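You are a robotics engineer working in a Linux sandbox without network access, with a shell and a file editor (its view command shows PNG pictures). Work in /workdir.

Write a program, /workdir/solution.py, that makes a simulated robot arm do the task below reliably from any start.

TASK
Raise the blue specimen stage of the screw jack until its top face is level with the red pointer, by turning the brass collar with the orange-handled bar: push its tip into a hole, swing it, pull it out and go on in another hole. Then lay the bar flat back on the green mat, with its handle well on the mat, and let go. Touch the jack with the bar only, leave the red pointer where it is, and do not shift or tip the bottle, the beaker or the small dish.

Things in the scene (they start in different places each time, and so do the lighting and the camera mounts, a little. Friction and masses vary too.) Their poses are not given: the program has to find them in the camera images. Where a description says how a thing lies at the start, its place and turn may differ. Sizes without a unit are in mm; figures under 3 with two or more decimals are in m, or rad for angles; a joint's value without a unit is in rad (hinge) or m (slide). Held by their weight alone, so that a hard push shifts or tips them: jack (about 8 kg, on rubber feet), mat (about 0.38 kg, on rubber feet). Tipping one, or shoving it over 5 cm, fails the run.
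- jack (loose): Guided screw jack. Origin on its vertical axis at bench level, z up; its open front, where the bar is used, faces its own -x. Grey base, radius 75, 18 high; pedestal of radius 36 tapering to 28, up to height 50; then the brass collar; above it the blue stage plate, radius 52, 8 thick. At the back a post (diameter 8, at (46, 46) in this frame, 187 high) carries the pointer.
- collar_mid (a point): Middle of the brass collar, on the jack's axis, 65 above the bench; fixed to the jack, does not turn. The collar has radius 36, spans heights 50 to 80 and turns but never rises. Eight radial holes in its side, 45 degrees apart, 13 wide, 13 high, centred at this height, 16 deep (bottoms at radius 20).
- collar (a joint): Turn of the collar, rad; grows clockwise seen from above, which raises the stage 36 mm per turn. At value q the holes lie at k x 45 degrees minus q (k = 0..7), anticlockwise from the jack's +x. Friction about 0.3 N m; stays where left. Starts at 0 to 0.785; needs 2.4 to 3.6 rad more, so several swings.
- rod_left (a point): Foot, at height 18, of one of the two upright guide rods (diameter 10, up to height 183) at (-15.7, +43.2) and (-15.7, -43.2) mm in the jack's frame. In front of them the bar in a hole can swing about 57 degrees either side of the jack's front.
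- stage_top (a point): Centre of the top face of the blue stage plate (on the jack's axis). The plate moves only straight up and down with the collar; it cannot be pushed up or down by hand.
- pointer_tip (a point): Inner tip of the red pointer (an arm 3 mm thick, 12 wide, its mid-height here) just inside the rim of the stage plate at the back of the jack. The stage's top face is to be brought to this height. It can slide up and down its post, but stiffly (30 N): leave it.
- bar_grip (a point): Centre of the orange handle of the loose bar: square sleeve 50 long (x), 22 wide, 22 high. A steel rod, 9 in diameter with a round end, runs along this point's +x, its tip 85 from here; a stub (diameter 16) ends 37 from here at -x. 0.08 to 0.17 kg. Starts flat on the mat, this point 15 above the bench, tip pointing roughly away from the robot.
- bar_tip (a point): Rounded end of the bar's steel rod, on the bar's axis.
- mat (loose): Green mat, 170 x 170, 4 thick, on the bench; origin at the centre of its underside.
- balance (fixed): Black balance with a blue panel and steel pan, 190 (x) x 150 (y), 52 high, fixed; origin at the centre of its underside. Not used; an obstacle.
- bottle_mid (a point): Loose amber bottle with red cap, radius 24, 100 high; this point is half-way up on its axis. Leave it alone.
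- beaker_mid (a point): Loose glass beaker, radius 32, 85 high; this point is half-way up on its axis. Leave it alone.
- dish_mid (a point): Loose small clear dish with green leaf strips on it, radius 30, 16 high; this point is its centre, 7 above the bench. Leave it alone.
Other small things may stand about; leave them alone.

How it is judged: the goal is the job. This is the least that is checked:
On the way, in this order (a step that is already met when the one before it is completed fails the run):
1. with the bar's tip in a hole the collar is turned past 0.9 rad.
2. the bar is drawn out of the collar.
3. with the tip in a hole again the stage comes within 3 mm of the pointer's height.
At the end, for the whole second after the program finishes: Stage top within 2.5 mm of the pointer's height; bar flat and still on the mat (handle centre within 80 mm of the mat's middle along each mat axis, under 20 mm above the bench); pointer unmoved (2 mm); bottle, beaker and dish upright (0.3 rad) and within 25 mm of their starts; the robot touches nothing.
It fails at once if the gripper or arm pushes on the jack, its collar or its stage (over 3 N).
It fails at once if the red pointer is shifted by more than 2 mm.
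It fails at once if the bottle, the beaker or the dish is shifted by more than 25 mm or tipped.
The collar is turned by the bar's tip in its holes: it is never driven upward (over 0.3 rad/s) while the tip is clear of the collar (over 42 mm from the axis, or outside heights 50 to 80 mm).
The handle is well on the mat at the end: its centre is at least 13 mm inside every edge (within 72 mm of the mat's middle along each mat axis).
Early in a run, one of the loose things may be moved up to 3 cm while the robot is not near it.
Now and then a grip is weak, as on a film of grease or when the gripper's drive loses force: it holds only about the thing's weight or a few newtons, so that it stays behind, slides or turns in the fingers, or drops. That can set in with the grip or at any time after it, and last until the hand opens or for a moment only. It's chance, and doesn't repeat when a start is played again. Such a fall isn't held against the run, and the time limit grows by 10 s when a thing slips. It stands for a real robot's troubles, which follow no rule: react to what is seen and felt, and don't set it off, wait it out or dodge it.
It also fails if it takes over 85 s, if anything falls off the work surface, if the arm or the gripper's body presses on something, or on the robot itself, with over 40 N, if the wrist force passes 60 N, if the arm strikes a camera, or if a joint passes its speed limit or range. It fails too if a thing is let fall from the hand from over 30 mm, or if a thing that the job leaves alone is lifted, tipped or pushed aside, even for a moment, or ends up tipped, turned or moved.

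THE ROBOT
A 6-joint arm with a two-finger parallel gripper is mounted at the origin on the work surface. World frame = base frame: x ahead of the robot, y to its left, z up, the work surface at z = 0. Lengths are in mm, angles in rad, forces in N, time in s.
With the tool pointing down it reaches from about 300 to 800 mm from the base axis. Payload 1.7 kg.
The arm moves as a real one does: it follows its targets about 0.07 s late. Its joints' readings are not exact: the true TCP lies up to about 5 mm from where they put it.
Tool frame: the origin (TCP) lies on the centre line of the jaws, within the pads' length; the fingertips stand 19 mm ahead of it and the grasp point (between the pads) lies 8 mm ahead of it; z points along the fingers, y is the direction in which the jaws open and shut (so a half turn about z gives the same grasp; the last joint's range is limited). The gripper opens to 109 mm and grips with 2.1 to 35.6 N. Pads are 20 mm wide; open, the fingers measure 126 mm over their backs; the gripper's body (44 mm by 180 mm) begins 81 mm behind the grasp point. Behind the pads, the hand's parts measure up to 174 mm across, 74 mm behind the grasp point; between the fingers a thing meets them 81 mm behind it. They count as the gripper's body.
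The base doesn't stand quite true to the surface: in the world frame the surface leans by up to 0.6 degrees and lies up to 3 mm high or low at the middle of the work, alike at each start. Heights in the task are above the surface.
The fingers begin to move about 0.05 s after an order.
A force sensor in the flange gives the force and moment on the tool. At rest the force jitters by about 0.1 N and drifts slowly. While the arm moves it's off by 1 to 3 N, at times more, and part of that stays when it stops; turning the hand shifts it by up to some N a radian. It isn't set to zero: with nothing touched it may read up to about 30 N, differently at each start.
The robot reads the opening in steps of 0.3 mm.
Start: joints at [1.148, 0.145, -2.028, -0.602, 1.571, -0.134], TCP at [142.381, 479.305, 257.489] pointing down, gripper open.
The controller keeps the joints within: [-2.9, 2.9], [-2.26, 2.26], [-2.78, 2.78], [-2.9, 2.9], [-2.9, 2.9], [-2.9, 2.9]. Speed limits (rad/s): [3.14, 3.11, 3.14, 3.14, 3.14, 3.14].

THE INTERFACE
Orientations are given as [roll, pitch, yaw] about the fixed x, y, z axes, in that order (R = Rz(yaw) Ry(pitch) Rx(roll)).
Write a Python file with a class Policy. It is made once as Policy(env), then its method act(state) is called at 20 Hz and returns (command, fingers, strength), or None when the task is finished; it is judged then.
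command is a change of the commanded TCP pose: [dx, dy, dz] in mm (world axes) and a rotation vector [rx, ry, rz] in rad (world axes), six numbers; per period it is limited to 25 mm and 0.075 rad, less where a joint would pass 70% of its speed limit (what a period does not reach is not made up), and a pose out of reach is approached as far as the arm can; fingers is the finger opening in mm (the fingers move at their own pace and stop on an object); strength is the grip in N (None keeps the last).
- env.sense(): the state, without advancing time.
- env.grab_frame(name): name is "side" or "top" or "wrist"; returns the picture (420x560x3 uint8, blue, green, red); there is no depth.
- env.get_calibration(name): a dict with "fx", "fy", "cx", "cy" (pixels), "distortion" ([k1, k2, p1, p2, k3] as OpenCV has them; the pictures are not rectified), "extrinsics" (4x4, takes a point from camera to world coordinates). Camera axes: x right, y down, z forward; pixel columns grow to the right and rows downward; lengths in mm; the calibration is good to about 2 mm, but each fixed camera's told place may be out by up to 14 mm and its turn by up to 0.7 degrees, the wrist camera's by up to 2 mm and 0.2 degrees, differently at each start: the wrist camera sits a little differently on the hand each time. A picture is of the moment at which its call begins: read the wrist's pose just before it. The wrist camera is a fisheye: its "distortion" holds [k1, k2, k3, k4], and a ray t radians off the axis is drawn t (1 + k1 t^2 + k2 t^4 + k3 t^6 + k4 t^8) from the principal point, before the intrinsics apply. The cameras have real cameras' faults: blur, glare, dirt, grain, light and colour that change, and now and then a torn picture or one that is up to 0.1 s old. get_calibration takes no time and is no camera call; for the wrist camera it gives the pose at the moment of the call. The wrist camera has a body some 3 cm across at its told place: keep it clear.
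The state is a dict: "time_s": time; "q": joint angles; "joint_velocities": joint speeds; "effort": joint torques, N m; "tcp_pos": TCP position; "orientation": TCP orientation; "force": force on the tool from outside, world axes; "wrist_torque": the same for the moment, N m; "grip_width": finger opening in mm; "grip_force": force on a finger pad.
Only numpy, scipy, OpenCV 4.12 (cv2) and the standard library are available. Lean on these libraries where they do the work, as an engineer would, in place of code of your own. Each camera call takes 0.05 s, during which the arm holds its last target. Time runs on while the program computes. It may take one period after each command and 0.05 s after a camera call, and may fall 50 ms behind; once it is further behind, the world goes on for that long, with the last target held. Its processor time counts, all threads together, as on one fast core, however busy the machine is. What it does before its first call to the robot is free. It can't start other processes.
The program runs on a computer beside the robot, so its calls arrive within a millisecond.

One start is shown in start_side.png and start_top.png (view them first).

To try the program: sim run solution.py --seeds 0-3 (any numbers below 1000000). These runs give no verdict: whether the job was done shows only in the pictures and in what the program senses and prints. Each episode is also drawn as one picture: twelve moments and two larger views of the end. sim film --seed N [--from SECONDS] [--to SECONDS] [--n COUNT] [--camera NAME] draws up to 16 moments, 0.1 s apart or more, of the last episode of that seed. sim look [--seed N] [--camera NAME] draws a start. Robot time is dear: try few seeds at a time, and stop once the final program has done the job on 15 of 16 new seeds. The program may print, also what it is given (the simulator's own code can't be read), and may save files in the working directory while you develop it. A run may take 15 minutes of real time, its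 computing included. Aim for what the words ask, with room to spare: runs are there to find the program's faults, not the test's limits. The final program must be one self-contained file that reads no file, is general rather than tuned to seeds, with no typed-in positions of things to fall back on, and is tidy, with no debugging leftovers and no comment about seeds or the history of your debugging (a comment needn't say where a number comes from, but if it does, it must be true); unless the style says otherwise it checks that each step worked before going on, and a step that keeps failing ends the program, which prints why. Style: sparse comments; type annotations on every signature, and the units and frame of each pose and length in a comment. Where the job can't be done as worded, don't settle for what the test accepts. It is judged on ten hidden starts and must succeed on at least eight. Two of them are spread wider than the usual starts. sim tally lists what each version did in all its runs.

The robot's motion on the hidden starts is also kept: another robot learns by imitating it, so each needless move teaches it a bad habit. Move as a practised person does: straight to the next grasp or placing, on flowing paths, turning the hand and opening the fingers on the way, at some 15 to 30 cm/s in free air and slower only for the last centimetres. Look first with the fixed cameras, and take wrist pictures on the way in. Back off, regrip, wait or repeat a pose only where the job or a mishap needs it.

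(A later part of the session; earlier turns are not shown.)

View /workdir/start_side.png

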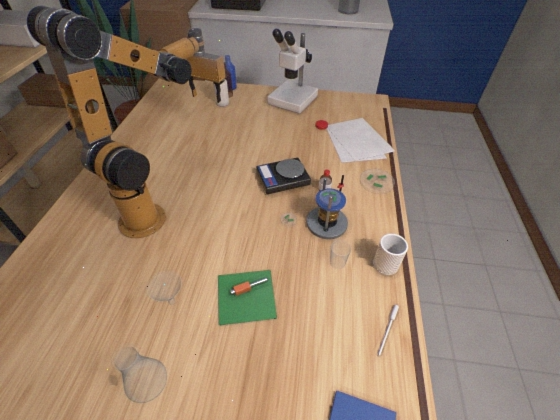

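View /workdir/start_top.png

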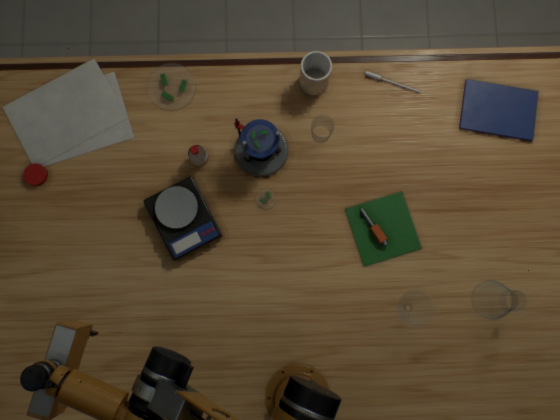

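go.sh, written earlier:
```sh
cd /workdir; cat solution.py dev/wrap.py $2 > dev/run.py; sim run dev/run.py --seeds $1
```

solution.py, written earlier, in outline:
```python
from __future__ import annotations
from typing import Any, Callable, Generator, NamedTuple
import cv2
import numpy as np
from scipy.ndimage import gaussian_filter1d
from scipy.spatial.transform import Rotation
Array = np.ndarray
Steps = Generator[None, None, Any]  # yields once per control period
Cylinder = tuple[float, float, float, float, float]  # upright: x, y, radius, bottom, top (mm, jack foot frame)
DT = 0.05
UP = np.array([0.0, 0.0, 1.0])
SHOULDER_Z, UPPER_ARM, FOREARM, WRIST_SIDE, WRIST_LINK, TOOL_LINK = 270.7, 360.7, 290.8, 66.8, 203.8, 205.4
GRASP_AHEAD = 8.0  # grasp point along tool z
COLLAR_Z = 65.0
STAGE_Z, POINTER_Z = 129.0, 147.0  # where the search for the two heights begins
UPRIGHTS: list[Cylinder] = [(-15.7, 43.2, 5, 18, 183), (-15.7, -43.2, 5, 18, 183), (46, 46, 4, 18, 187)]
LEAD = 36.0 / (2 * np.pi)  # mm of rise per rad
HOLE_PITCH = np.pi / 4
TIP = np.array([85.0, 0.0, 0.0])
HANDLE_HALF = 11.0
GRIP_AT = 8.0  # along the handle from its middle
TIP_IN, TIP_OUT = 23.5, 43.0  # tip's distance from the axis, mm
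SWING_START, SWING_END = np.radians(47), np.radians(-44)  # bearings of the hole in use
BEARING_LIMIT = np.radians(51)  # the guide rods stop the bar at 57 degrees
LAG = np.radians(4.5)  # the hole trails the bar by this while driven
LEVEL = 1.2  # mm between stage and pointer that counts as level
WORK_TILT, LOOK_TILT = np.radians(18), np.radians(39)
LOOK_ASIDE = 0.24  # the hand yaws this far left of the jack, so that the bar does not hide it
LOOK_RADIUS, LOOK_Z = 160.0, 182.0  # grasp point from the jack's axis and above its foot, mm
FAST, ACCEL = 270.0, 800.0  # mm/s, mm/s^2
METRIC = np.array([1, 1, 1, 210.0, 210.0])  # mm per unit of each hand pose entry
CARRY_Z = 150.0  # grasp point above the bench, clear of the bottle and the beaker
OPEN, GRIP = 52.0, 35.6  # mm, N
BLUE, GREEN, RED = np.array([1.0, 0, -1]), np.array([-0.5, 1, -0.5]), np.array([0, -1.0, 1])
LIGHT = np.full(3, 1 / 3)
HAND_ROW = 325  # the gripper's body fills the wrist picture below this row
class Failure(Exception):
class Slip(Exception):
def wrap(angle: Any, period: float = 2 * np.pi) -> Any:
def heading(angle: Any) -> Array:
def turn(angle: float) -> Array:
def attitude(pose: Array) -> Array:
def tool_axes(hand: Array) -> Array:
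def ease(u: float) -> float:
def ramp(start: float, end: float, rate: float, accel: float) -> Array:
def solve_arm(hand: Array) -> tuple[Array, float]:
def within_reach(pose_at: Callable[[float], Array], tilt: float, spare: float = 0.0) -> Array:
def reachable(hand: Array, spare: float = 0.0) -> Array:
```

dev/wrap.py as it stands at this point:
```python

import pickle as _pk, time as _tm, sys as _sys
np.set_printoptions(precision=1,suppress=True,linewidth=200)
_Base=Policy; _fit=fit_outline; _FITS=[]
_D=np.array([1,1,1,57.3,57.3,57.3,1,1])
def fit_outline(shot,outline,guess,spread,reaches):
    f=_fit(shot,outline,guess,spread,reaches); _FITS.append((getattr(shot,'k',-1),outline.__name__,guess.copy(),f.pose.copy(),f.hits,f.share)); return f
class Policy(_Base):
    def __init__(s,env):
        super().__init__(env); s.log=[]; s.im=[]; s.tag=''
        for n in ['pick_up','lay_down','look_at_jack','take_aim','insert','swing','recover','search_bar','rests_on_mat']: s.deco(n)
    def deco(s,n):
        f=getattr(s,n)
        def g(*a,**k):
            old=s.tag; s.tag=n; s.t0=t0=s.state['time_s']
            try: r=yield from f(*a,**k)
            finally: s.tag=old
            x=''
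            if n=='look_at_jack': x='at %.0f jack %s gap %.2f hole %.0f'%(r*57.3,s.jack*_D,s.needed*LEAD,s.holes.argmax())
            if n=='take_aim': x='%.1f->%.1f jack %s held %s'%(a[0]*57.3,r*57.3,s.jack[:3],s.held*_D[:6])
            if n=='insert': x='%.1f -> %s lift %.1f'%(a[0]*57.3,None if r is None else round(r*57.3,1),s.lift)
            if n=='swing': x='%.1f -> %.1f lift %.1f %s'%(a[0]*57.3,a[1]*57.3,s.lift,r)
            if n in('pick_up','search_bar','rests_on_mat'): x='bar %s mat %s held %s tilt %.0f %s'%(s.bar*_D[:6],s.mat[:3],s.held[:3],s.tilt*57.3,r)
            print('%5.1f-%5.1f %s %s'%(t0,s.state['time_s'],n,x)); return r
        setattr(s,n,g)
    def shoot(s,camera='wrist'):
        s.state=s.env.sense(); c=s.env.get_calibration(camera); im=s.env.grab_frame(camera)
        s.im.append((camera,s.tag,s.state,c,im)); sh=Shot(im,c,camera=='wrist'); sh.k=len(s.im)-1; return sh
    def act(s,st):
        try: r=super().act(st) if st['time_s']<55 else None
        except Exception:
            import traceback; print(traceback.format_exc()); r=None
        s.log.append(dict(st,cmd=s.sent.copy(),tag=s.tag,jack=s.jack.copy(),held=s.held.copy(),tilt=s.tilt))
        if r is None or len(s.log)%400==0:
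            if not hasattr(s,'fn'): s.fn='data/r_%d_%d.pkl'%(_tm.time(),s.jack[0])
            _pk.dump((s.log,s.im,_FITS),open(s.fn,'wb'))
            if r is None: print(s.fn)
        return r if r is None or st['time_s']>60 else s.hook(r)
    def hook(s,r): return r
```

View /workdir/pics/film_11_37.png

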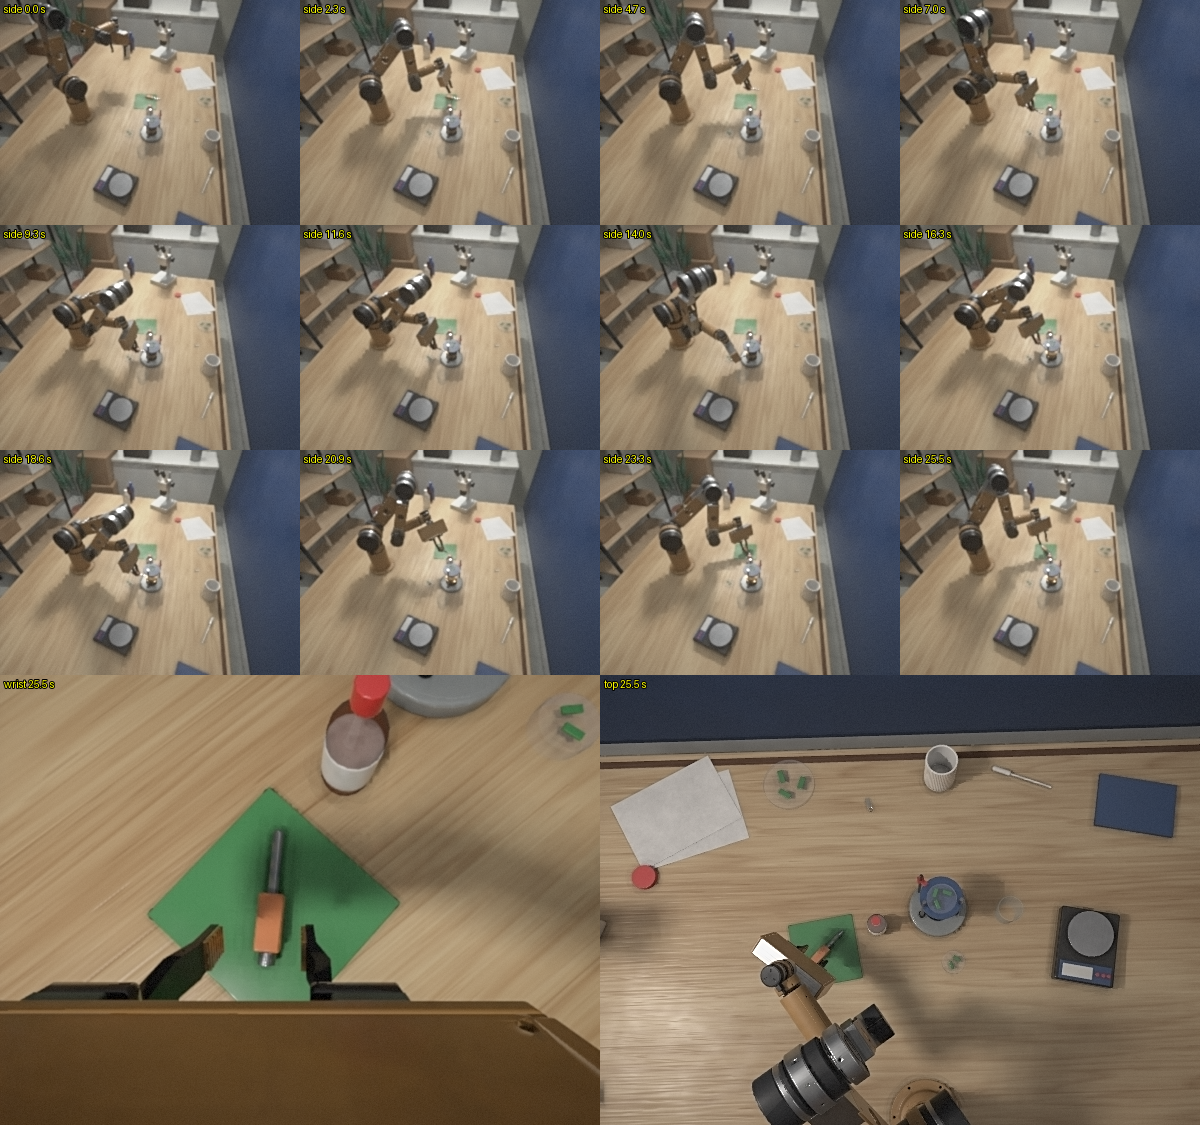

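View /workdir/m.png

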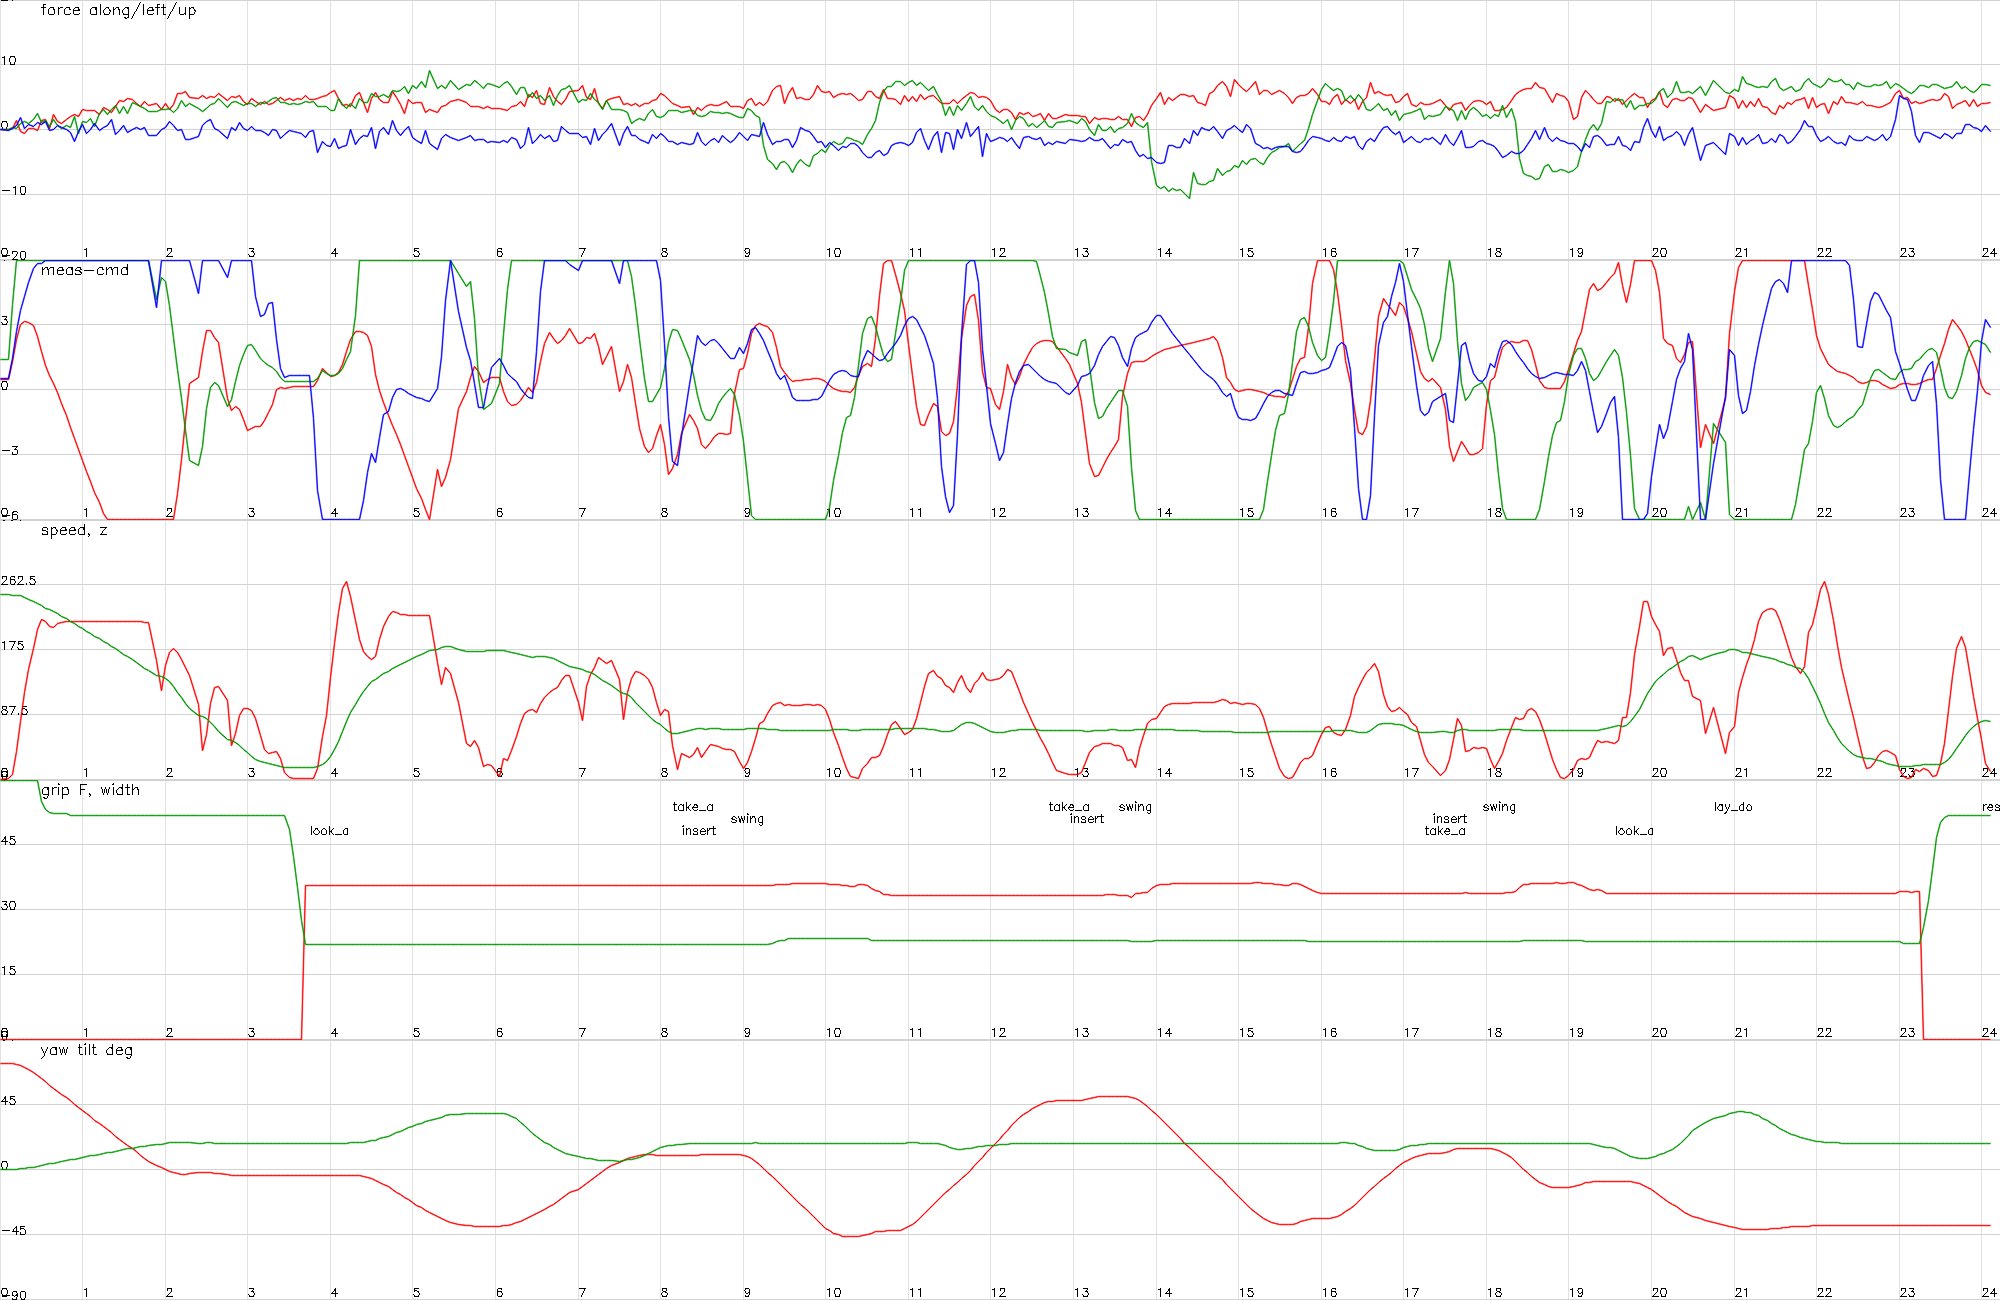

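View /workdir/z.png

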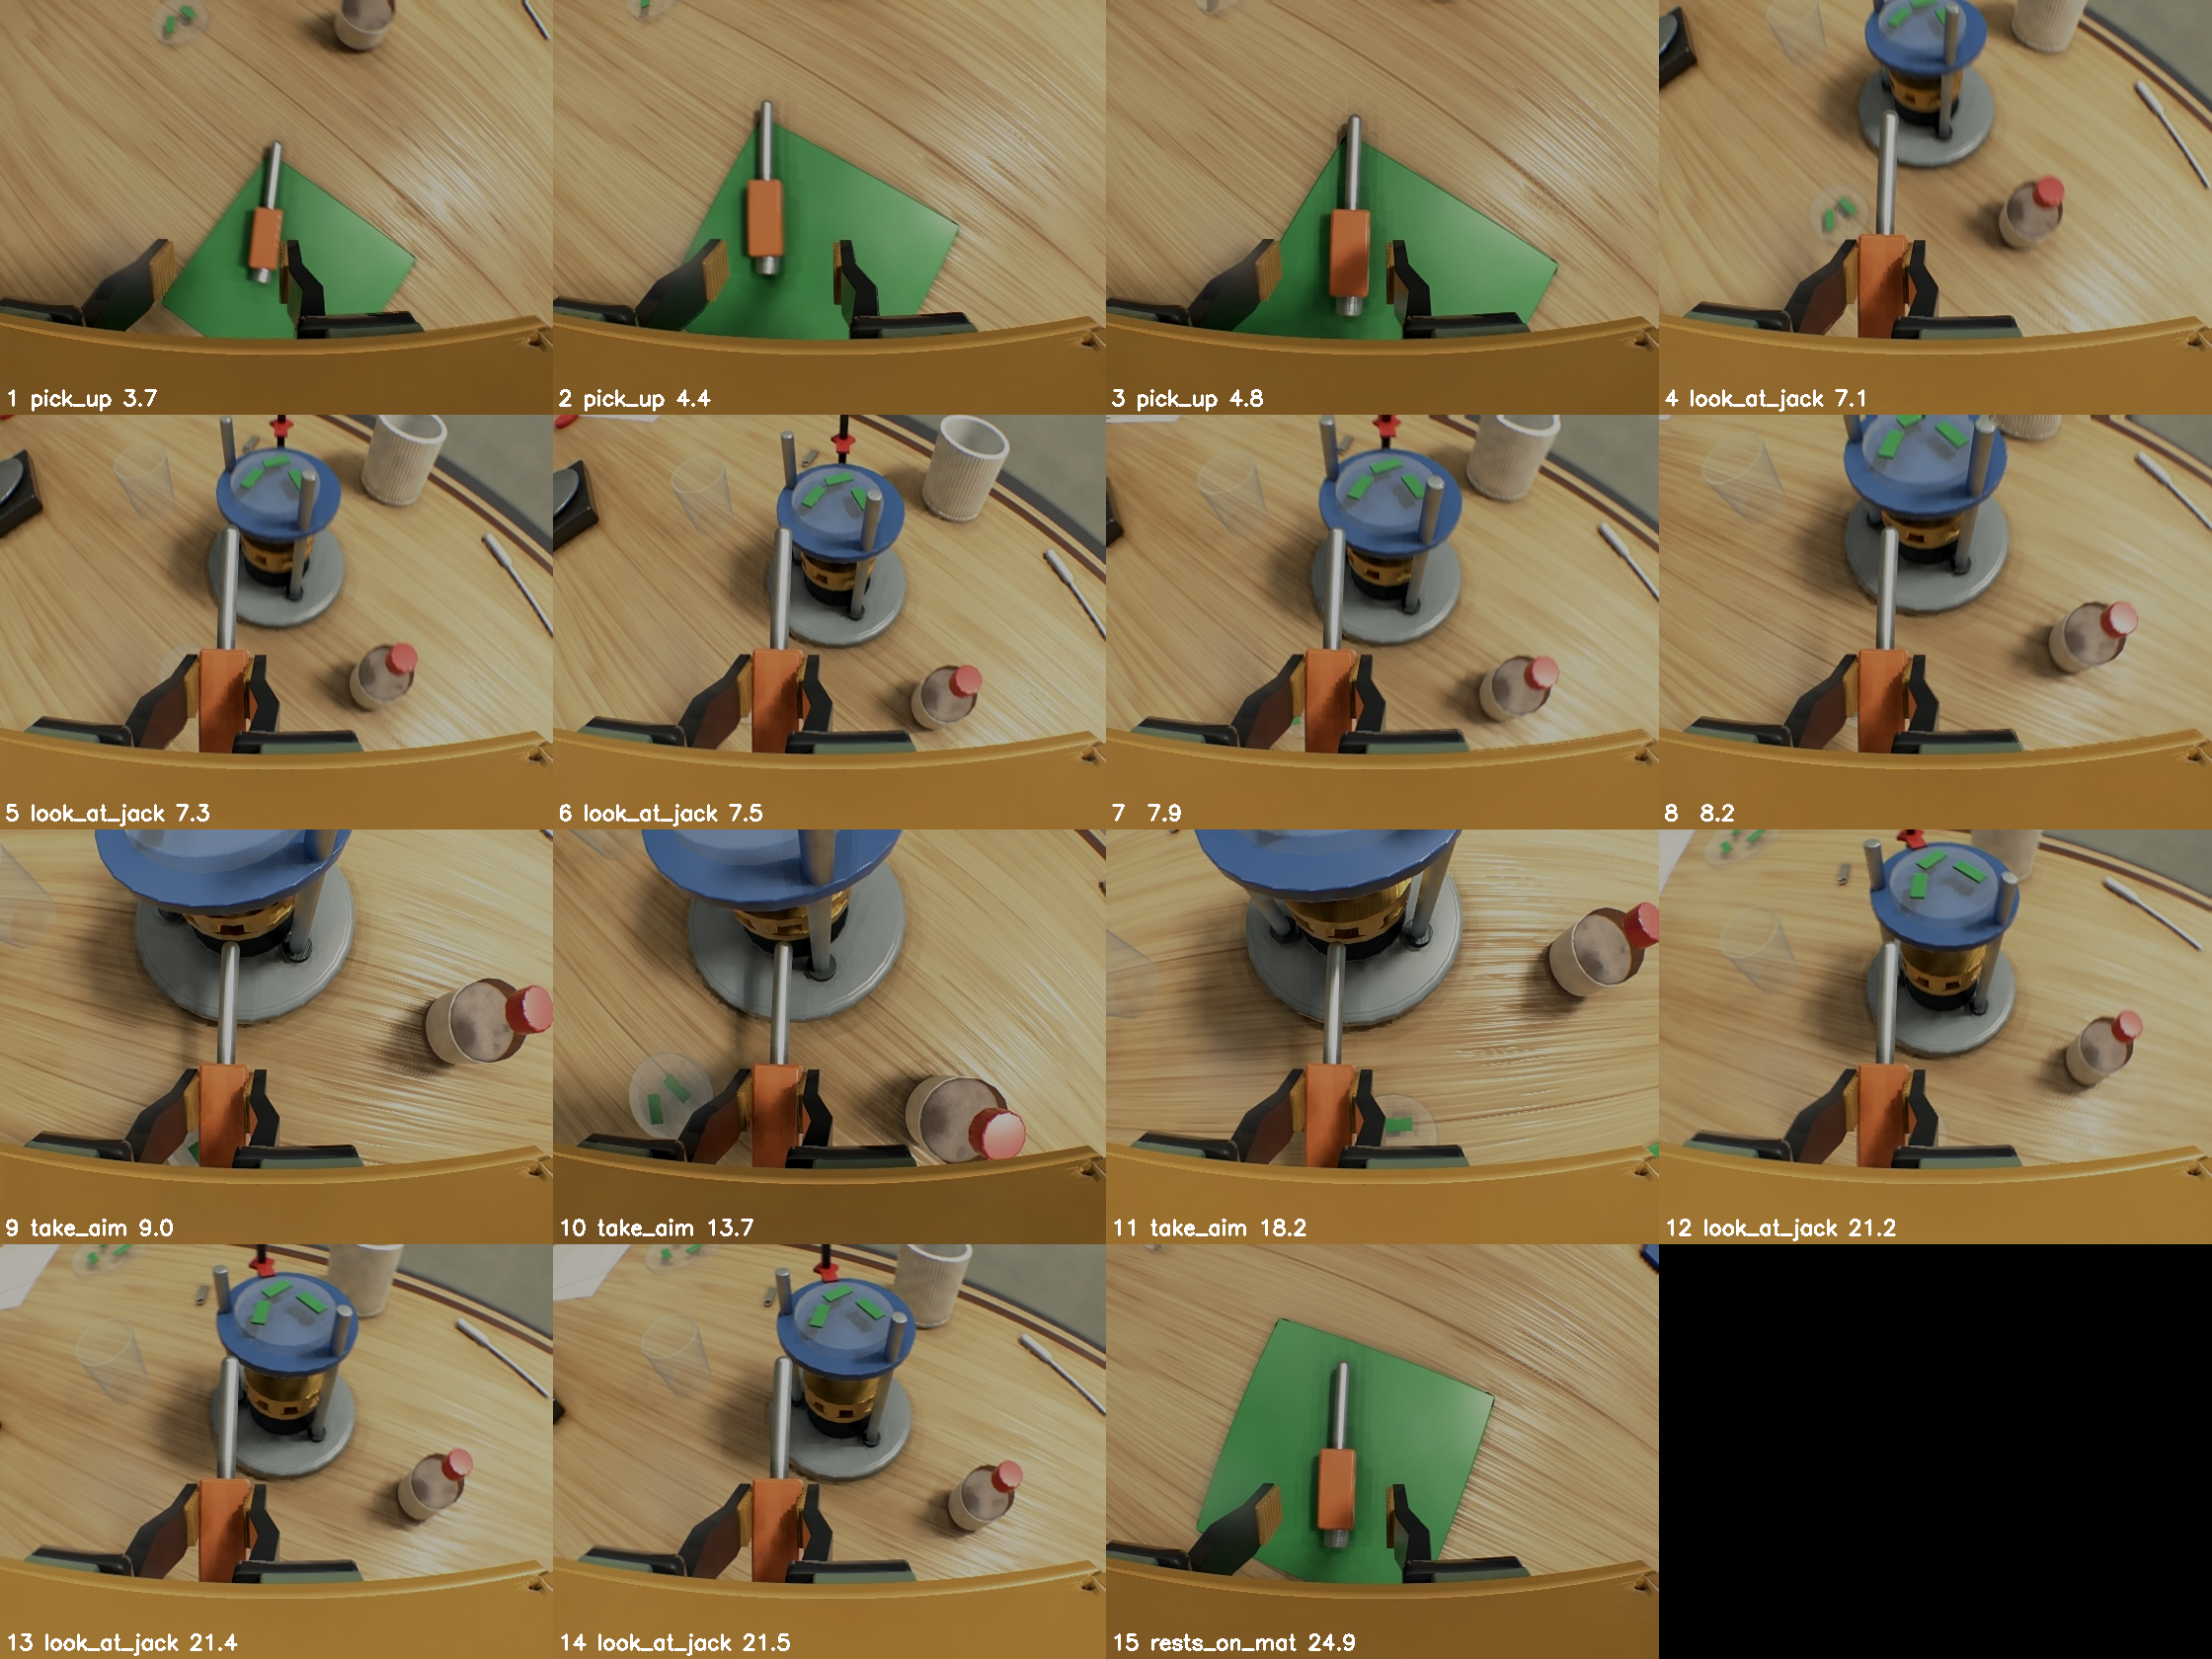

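```bash
cd /workdir; cat > dev/sw.py <<'E'
import sys,pickle,itertools; sys.path.insert(0,'.')
from solution import *
np.set_printoptions(precision=0,suppress=True,linewidth=250)
for f in sys.argv[1:]:
    log=pickle.load(open(f,'rb'))[0]; print(f)
    for tag,g in itertools.groupby(log,key=lambda l:l['tag']):
        g=list(g)
        if tag=='swing':
            F=np.array([(l['force']-g[0]['force'])@turn(l['cmd'][3]) for l in g]); print('  w %.1f'%max(l['grip_width'] for l in g),-F[::(1 if len(g)<35 else 2),1])
E
python3 dev/sw.py data/r_*651.pkl data/r_*682.pkl data/r_17992175*.pkl data/r_17992176*.pkl
cat > dev/h_over.py <<'E'
_P=Policy
class Policy(_P):
    def level_stage(s):
        look=yield from s.look_at_jack(s.around_jack(SWING_START / 2, 120, COLLAR_Z, 0))
        s.needed-=3/LEAD
        for i in range(4):
            yield from s.turn_collar(look)
            look=yield from s.look_at_jack(s.around_jack(-1.3,200,65,0))
            yield from s.move([s.around_jack(-1.7,150,165,1.0)+[0,0,0,.45,0]]); yield from s.tick(4); s.tag='close'; s.shoot(); s.tag=''
            yield from s.move([s.look_pose(look)])
            s.needed=[2.0,2.0,2.5,0][i]/LEAD
        s.done=True
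E
sed -i "s/st\['time_s'\]<55/st['time_s']<70/" dev/wrap.py; bash dev/go.sh 22 dev/h_over.py
```

```text
data/r_1799216913_651.pkl
  w 21.9 [-0.  1.  1.  0.  7. 10. 11.  9.  9. 10.  8.  9.  8.  7.  9.  7.  7.  7.  9.  8.  5. -1.]
  w 21.9 [-0. -0. -0. -0.  5.  9. 10.  9. 10. 10.  8.  7.  9.  8.  8.  8.  8.  9.  6.  6.  7.  7.  8.  6.  3. -3.]
  w 21.9 [-0.  0.  0.  0.  0.  0.  0.  4.  8. 10.  9. 10. 11. 10. 12. 12. 14. 13. 14. 14. 13. 15. 15. 13. 12. 11. 10.  8.  5.]
data/r_1799217120_682.pkl
  w 21.9 [-0. -0.  0. -1.  4.  9.  9. 10. 10. 10. 10. 10.  9.  9. 10.  9.  9. 10.  9.  5.  0.]
  w 21.9 [-0.  1.  2.  1. 10. 12. 11. 11. 11. 12. 13. 12. 11. 11. 13. 11. 11. 11. 10. 11. 10. 10. 10.  8.  6. -0.]
  w 21.9 [-0.  0. -0. -0. -1.  0.  0.  0.  5.  8.  9. 10. 10. 12. 13. 14. 14. 15. 15. 15. 14. 16. 15. 15. 13. 11. 10.  9.  9.]
data/r_1799217552_487.pkl
  w 21.9 [-0. -1.  1.  4. 10. 11.  9.  9. 10. 10.  9.  8.  9.  9.  9.  9.  9.  7.  7.  7.  4.  1. -2.]
  w 21.9 [-0.  1.  0.  5. 12. 10. 11. 11.  9. 10. 11. 10. 11.  9.  9.  8.  9.  8.  8.  7.  8.  7.  8.  5.  3. -2.]
  w 21.9 [-0. -0. -1. -1.  1. -0.  0.  3.  7. 10. 11. 10. 10. 10. 11. 12. 12. 13. 13. 13. 13. 12. 13. 13. 11. 10.  8.  6.  7.]
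data/r_1799217603_511.pkl
  w 23.2 [-0.  1. -0.  1.  6.  9.  9. 10. 10. 10.  8.  7.  7.  7.  6.  6.  7.  4.  0. -2.]
  w 22.9 [-0. -1. -1.  0.  6. 10. 11. 11. 11.  8. 10. 10.  8.  8.  8.  7.  7.  7.  6.  5.  5.  5.  4.  2. -2.]
  w 22.9 [-0. -0.  0. -0.  0. -1.  1. -0.  2.  8. 10. 11. 11. 11. 11.  9.  9. 10. 10. 10. 10. 10. 10.  9.  7.  5.  4.  3.  4.  3. -1. -1.]
data/r_1799217691_668.pkl
  w 21.9 [-0.  1. -0.  2.  3. 10. 12. 12. 15. 13. 12. 12. 13. 11. 12. 12. 11. 11. 12. 11.  7.  1.]
  w 21.9 [-0.  0. -0.  0.  4. 11. 10. 12. 11. 11. 12. 11. 12. 11. 13. 13. 13. 12. 12. 12. 12. 11. 11. 11. 10.  6.  1.]
  w 21.9 [-0.  0.  0. -0.  1.  2.  1.  2.  3.  8. 11. 13. 11. 12. 12. 13. 13. 13. 13. 13. 13. 15. 15. 14. 13. 11.  9.  7.  3.]
seed 22: ran (45.33 s, 0.18 s of it while the program computed)
  peaks (forces smoothed over 0.04 s; joint_speed as a share of its limit): {'wrist_N': 16.5, 'joint_speed': 0.47}
  printed:
      0.0-  4.0 pick_up bar [438.1 273.7   9.7   0.1   0.  -22.5] mat [416.5 273.4  -1.3] held [-7.9 -0.  -7.4] tilt 18 None
      4.0-  6.0 look_at_jack at -30 jack [653.1   3.1  55.4   0.    0.    4.2 131.4 150.3] gap 18.74 hole 25
      7.8-  7.9 take_aim 24.0->24.0 jack [651.8   5.3  57.3] held [-7.5 -0.1 -7.4  0.   0.   0. ]
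      7.9-  8.5 insert 24.0 -> 24.0 lift 0.0
      8.5- 10.7 swing 24.0 -> -44.0 lift 0.0 True
     12.6- 12.7 take_aim 46.0->46.0 jack [651.7   5.7  57.3] held [-7.7 -0.1 -7.4  0.   0.   0. ]
     12.7- 13.3 insert 46.0 -> 46.0 lift -0.2
     13.3- 15.9 swing 46.0 -> -43.4 lift -0.1 True
     15.9- 16.7 look_at_jack at -65 jack [651.4   2.1  58.6   0.    0.    5.  144.7 146.6] gap 1.92 hole 2
     20.7- 20.8 take_aim 2.0->2.0 jack [651.5   4.8  57.6] held [-7.8 -0.2 -7.4  0.   0.   0. ]
     20.8- 21.4 insert 2.0 -> 2.0 lift -0.1
     21.4- 22.8 swing 2.0 -> -18.0 lift -0.1 True
     22.8- 24.0 look_at_jack at -65 jack [651.4   1.9  58.    0.    0.    4.8 145.7 147.1] gap 0.85 hole 33
     27.7- 27.8 take_aim -12.0->-12.0 jack [650.9   4.5  58.9] held [-7.7 -0.2 -7.4  0.   0.   0. ]
     27.8- 28.4 insert -12.0 -> -12.0 lift -0.1
     28.4- 29.8 swing -12.0 -> -32.0 lift -0.1 True
     29.8- 30.8 look_at_jack at -65 jack [651.4   2.   58.1   0.    0.    4.8 146.6 147.1] gap 0.45 hole 23
     35.2- 35.3 take_aim 22.0->22.0 jack [651.8   5.5  57. ] held [-7.6 -0.4 -7.4  0.   0.   0. ]
     35.3- 35.9 insert 22.0 -> 22.0 lift -0.1
     35.9- 37.3 swing 22.0 -> -3.0 lift -0.1 True
     37.3- 38.7 look_at_jack at -65 jack [651.6   2.2  58.1   0.    0.    4.5 147.8 148.4] gap 0.57 hole 6
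     40.7- 43.8 lay_down 
     43.8- 43.9 rests_on_mat bar [406.1 283.8   9.8  -0.1   0.  -47.8] mat [416.5 273.5  -1.2] held [-7.6 -0.4 -7.4] tilt 18 True
    data/r_1799217841_651.pkl
seed 22 drawn, picture: /workdir/pics/film_13_22.png
1 run
```

```bash
cd /workdir; python3 dev/sw.py data/r_1799217841_651.pkl; python3 - <<'E'
import sys,pickle; sys.path.insert(0,'.')
from solution import *
np.set_printoptions(precision=2,suppress=True,linewidth=250)
log,im,fits=pickle.load(open('data/r_1799217841_651.pkl','rb')); I=[];J=[]
j=np.array([651.4,2,58,0,0,.085,145,147])
for k,(n,tag,st,c,i) in enumerate(im):
    if tag=='close':
        sh=Shot(i,c,True); u,v=sh.project(j[:3]+turn(j[5])@[38,38,147-65]).astype(int); print(u,v)
        I.append(cv2.resize(cv2.convertScaleAbs(cv2.getRectSubPix(i,(70,110),(float(u),float(v-10))),alpha=2),None,fx=7,fy=7,interpolation=cv2.INTER_CUBIC)); J.append(cv2.resize(i,(490,368)))
cv2.imwrite('z.png',np.vstack([np.hstack(I),np.hstack(J)]))
for k,n,g,p,h,s in fits:
    if n=='jack_outline' and h.get('pointer',0)>10: print(k,im[k][1],p[:3],p[3:6]*57.3,p[6:],'gap %.2f'%(p[7]-p[6]),'abs',p[6:]+p[2]-65,h['stage'],h['pointer'])
E
```

View /workdir/z.png

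```text
data/r_1799217841_651.pkl
  w 21.9 [-0. -0.  0.  0.  7. 10. 11.  9.  9.  9.  8.  9.  8.  9.  8.  7.  6.  7.  8.  7.  4. -1.]
  w 21.9 [-0. -1.  0.  0.  7.  9.  9. 11. 11. 11. 10. 10.  9.  9.  9.  9. 10.  8.  8.  6.  7.  7.  8.  7.  4. -2.]
  w 21.9 [-0.  1.  1.  1.  0.  2.  0.  4.  8. 12. 11. 10. 10. 10. 10. 11. 11. 12. 11. 11. 11. 12. 12. 10.  9.  7.  6.  1.]
  w 21.9 [-0.  1.  0.  0. -0.  0.  1.  2.  6. 10. 13. 14. 15. 14. 16. 15. 15. 15. 15. 15. 16. 16. 15. 14. 12. 11.  7.  4.]
  w 21.9 [-0.  0. -0.  0.  1.  1.  1.  1.  6. 10. 14. 15. 16. 16. 15. 15. 16. 15. 15. 15. 15. 15. 15. 14. 12. 10. 10.  9.  8.]
268 155
267 152
268 154
268 152
4 look_at_jack [655.65  -0.41  52.49] [ 0.23 -0.03  3.09] [131.43 150.84] gap 19.42 abs [118.91 138.33] 40 25
5 look_at_jack [654.75   0.92  51.5 ] [-0.22 -0.71  4.22] [131.62 150.35] gap 18.73 abs [118.11 136.84] 49 32
6 look_at_jack [653.14   3.15  55.35] [-0.21 -0.24  5.31] [129.07 147.8 ] gap 18.74 abs [119.42 138.16] 41 31
7  [654.75   4.14  50.5 ] [ 0.26 -0.61  6.15] [131.33 150.25] gap 18.91 abs [116.84 135.75] 35 24
11 look_at_jack [652.51   2.44  57.33] [-0.32  0.08  4.66] [146.58 147.33] gap 0.76 abs [138.9  139.66] 40 27
12 look_at_jack [652.12   2.47  57.58] [0.01 0.39 5.07] [144.66 146.58] gap 1.92 abs [137.24 139.16] 50 29
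13 look_at_jack [651.37   2.11  58.56] [0.06 0.19 5.01] [144.2  146.38] gap 2.18 abs [137.75 139.94] 50 34
15  [652.56   2.81  55.01] [0.19 0.23 5.  ] [144.56 146.44] gap 1.88 abs [134.58 136.46] 38 25
18 look_at_jack [652.17   2.32  57.26] [0.05 0.38 4.52] [145.69 147.51] gap 1.82 abs [137.96 139.78] 46 31
19 look_at_jack [652.12   2.17  57.04] [-0.08  0.35  5.07] [146.28 147.08] gap 0.80 abs [138.31 139.12] 48 33
20 look_at_jack [651.36   1.93  57.95] [ 0.04 -0.03  4.83] [145.3  146.14] gap 0.85 abs [138.25 139.1 ] 51 31
22  [652.21   2.29  54.54] [0.2  0.36 5.28] [145.71 146.85] gap 1.15 abs [135.24 136.39] 48 32
25 look_at_jack [652.5    2.38  57.24] [-0.02  0.52  4.82] [147.29 147.72] gap 0.43 abs [139.53 139.96] 38 27
26 look_at_jack [651.4    2.05  58.07] [ 0.06 -0.06  4.59] [146.56 147.13] gap 0.57 abs [139.63 140.2 ] 50 32
27 look_at_jack [651.43   1.97  58.1 ] [0.09 0.12 4.94] [146.31 146.75] gap 0.45 abs [139.4  139.85] 50 34
29  [652.59   3.32  55.59] [0.04 0.45 5.81] [146.5  147.12] gap 0.62 abs [137.08 137.7 ] 38 21
32 look_at_jack [651.8    2.55  57.89] [0.14 0.31 4.36] [147.81 148.93] gap 1.12 abs [140.7  141.82] 45 33
33 look_at_jack [651.41   1.81  57.58] [0.09 0.01 4.5 ] [148.04 148.21] gap 0.17 abs [140.61 140.79] 54 31
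34 look_at_jack [651.64   2.21  58.08] [0.11 0.42 5.2 ] [147.81 148.38] gap 0.57 abs [140.89 141.46] 51 33
```

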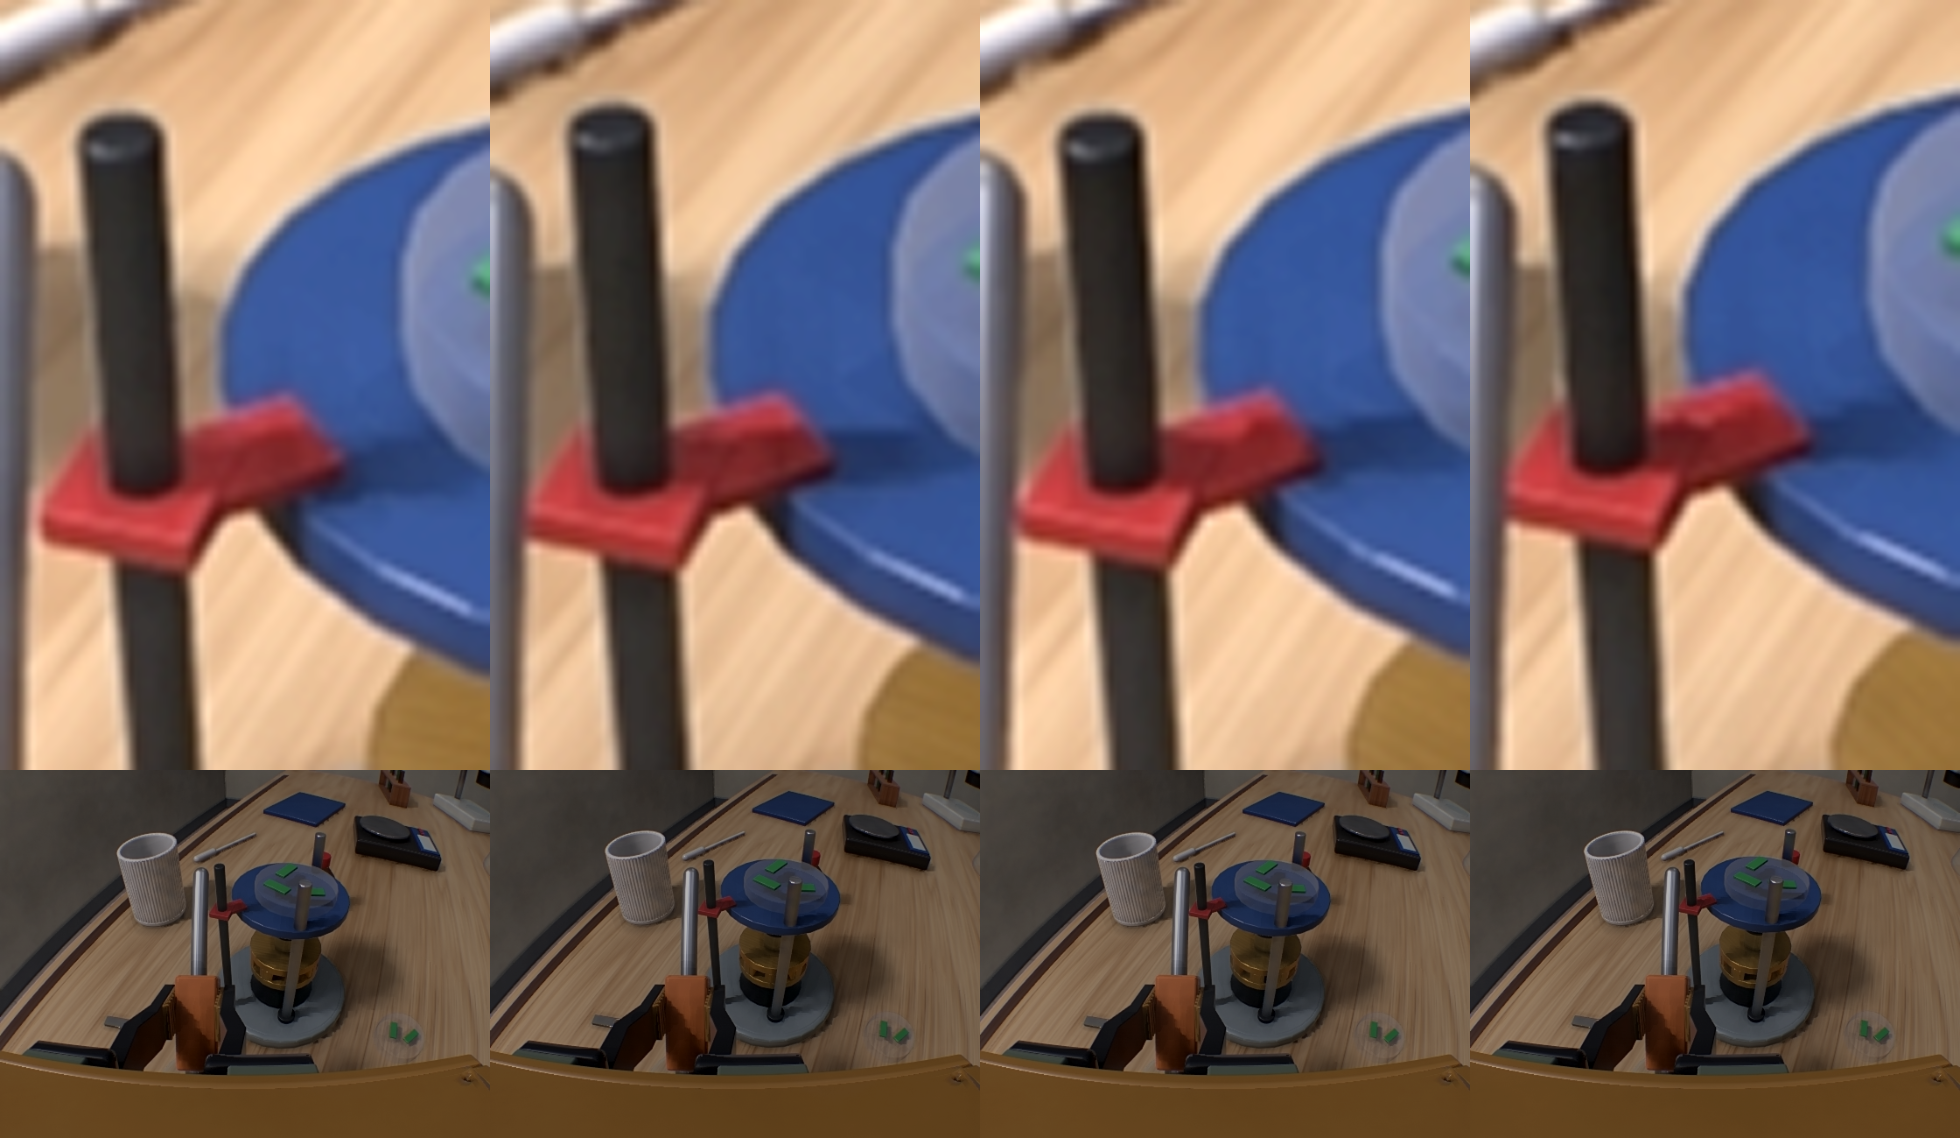

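```bash
cd /workdir; cat > dev/sw2.py <<'E'
import sys,pickle,itertools; sys.path.insert(0,'.')
from solution import *
out=[]
for f in sys.argv[1:]:
    log=pickle.load(open(f,'rb'))[0]; I=np.full((260,1900,3),255,np.uint8); x0=10
    for v in range(0,21,5): cv2.line(I,(0,240-v*11),(1900,240-v*11),(220,)*3)
    for tag,g in itertools.groupby(log,key=lambda l:l['tag']):
        g=list(g)
        if tag!='swing': continue
        F=np.array([(l['force']-g[0]['force'])@turn(l['cmd'][3]) for l in g]); T=np.array([l['wrist_torque']-g[0]['wrist_torque'] for l in g])
        Tl=np.array([t@turn(l['cmd'][3]) for t,l in zip(T,g)]); yaw=np.array([l['orientation'][2] for l in g])
        X=x0+np.arange(len(g))*8
        for Y,c in [(-F[:,1],(0,150,0)),(-Tl[:,2]*10,(255,0,0)),(-Tl[:,0]*5,(0,0,255)),((yaw[0]-yaw)*10,(0,0,0))]: cv2.polylines(I,[np.c_[X,240-Y*11].astype(np.int32)],False,c,1,cv2.LINE_AA)
        x0=X[-1]+20
    out.append(I)
cv2.imwrite('m.png',np.vstack(out))
E
python3 dev/sw2.py data/r_*651.pkl data/r_*682.pkl data/r_17992175*.pkl data/r_17992176*.pkl
```

View /workdir/m.png

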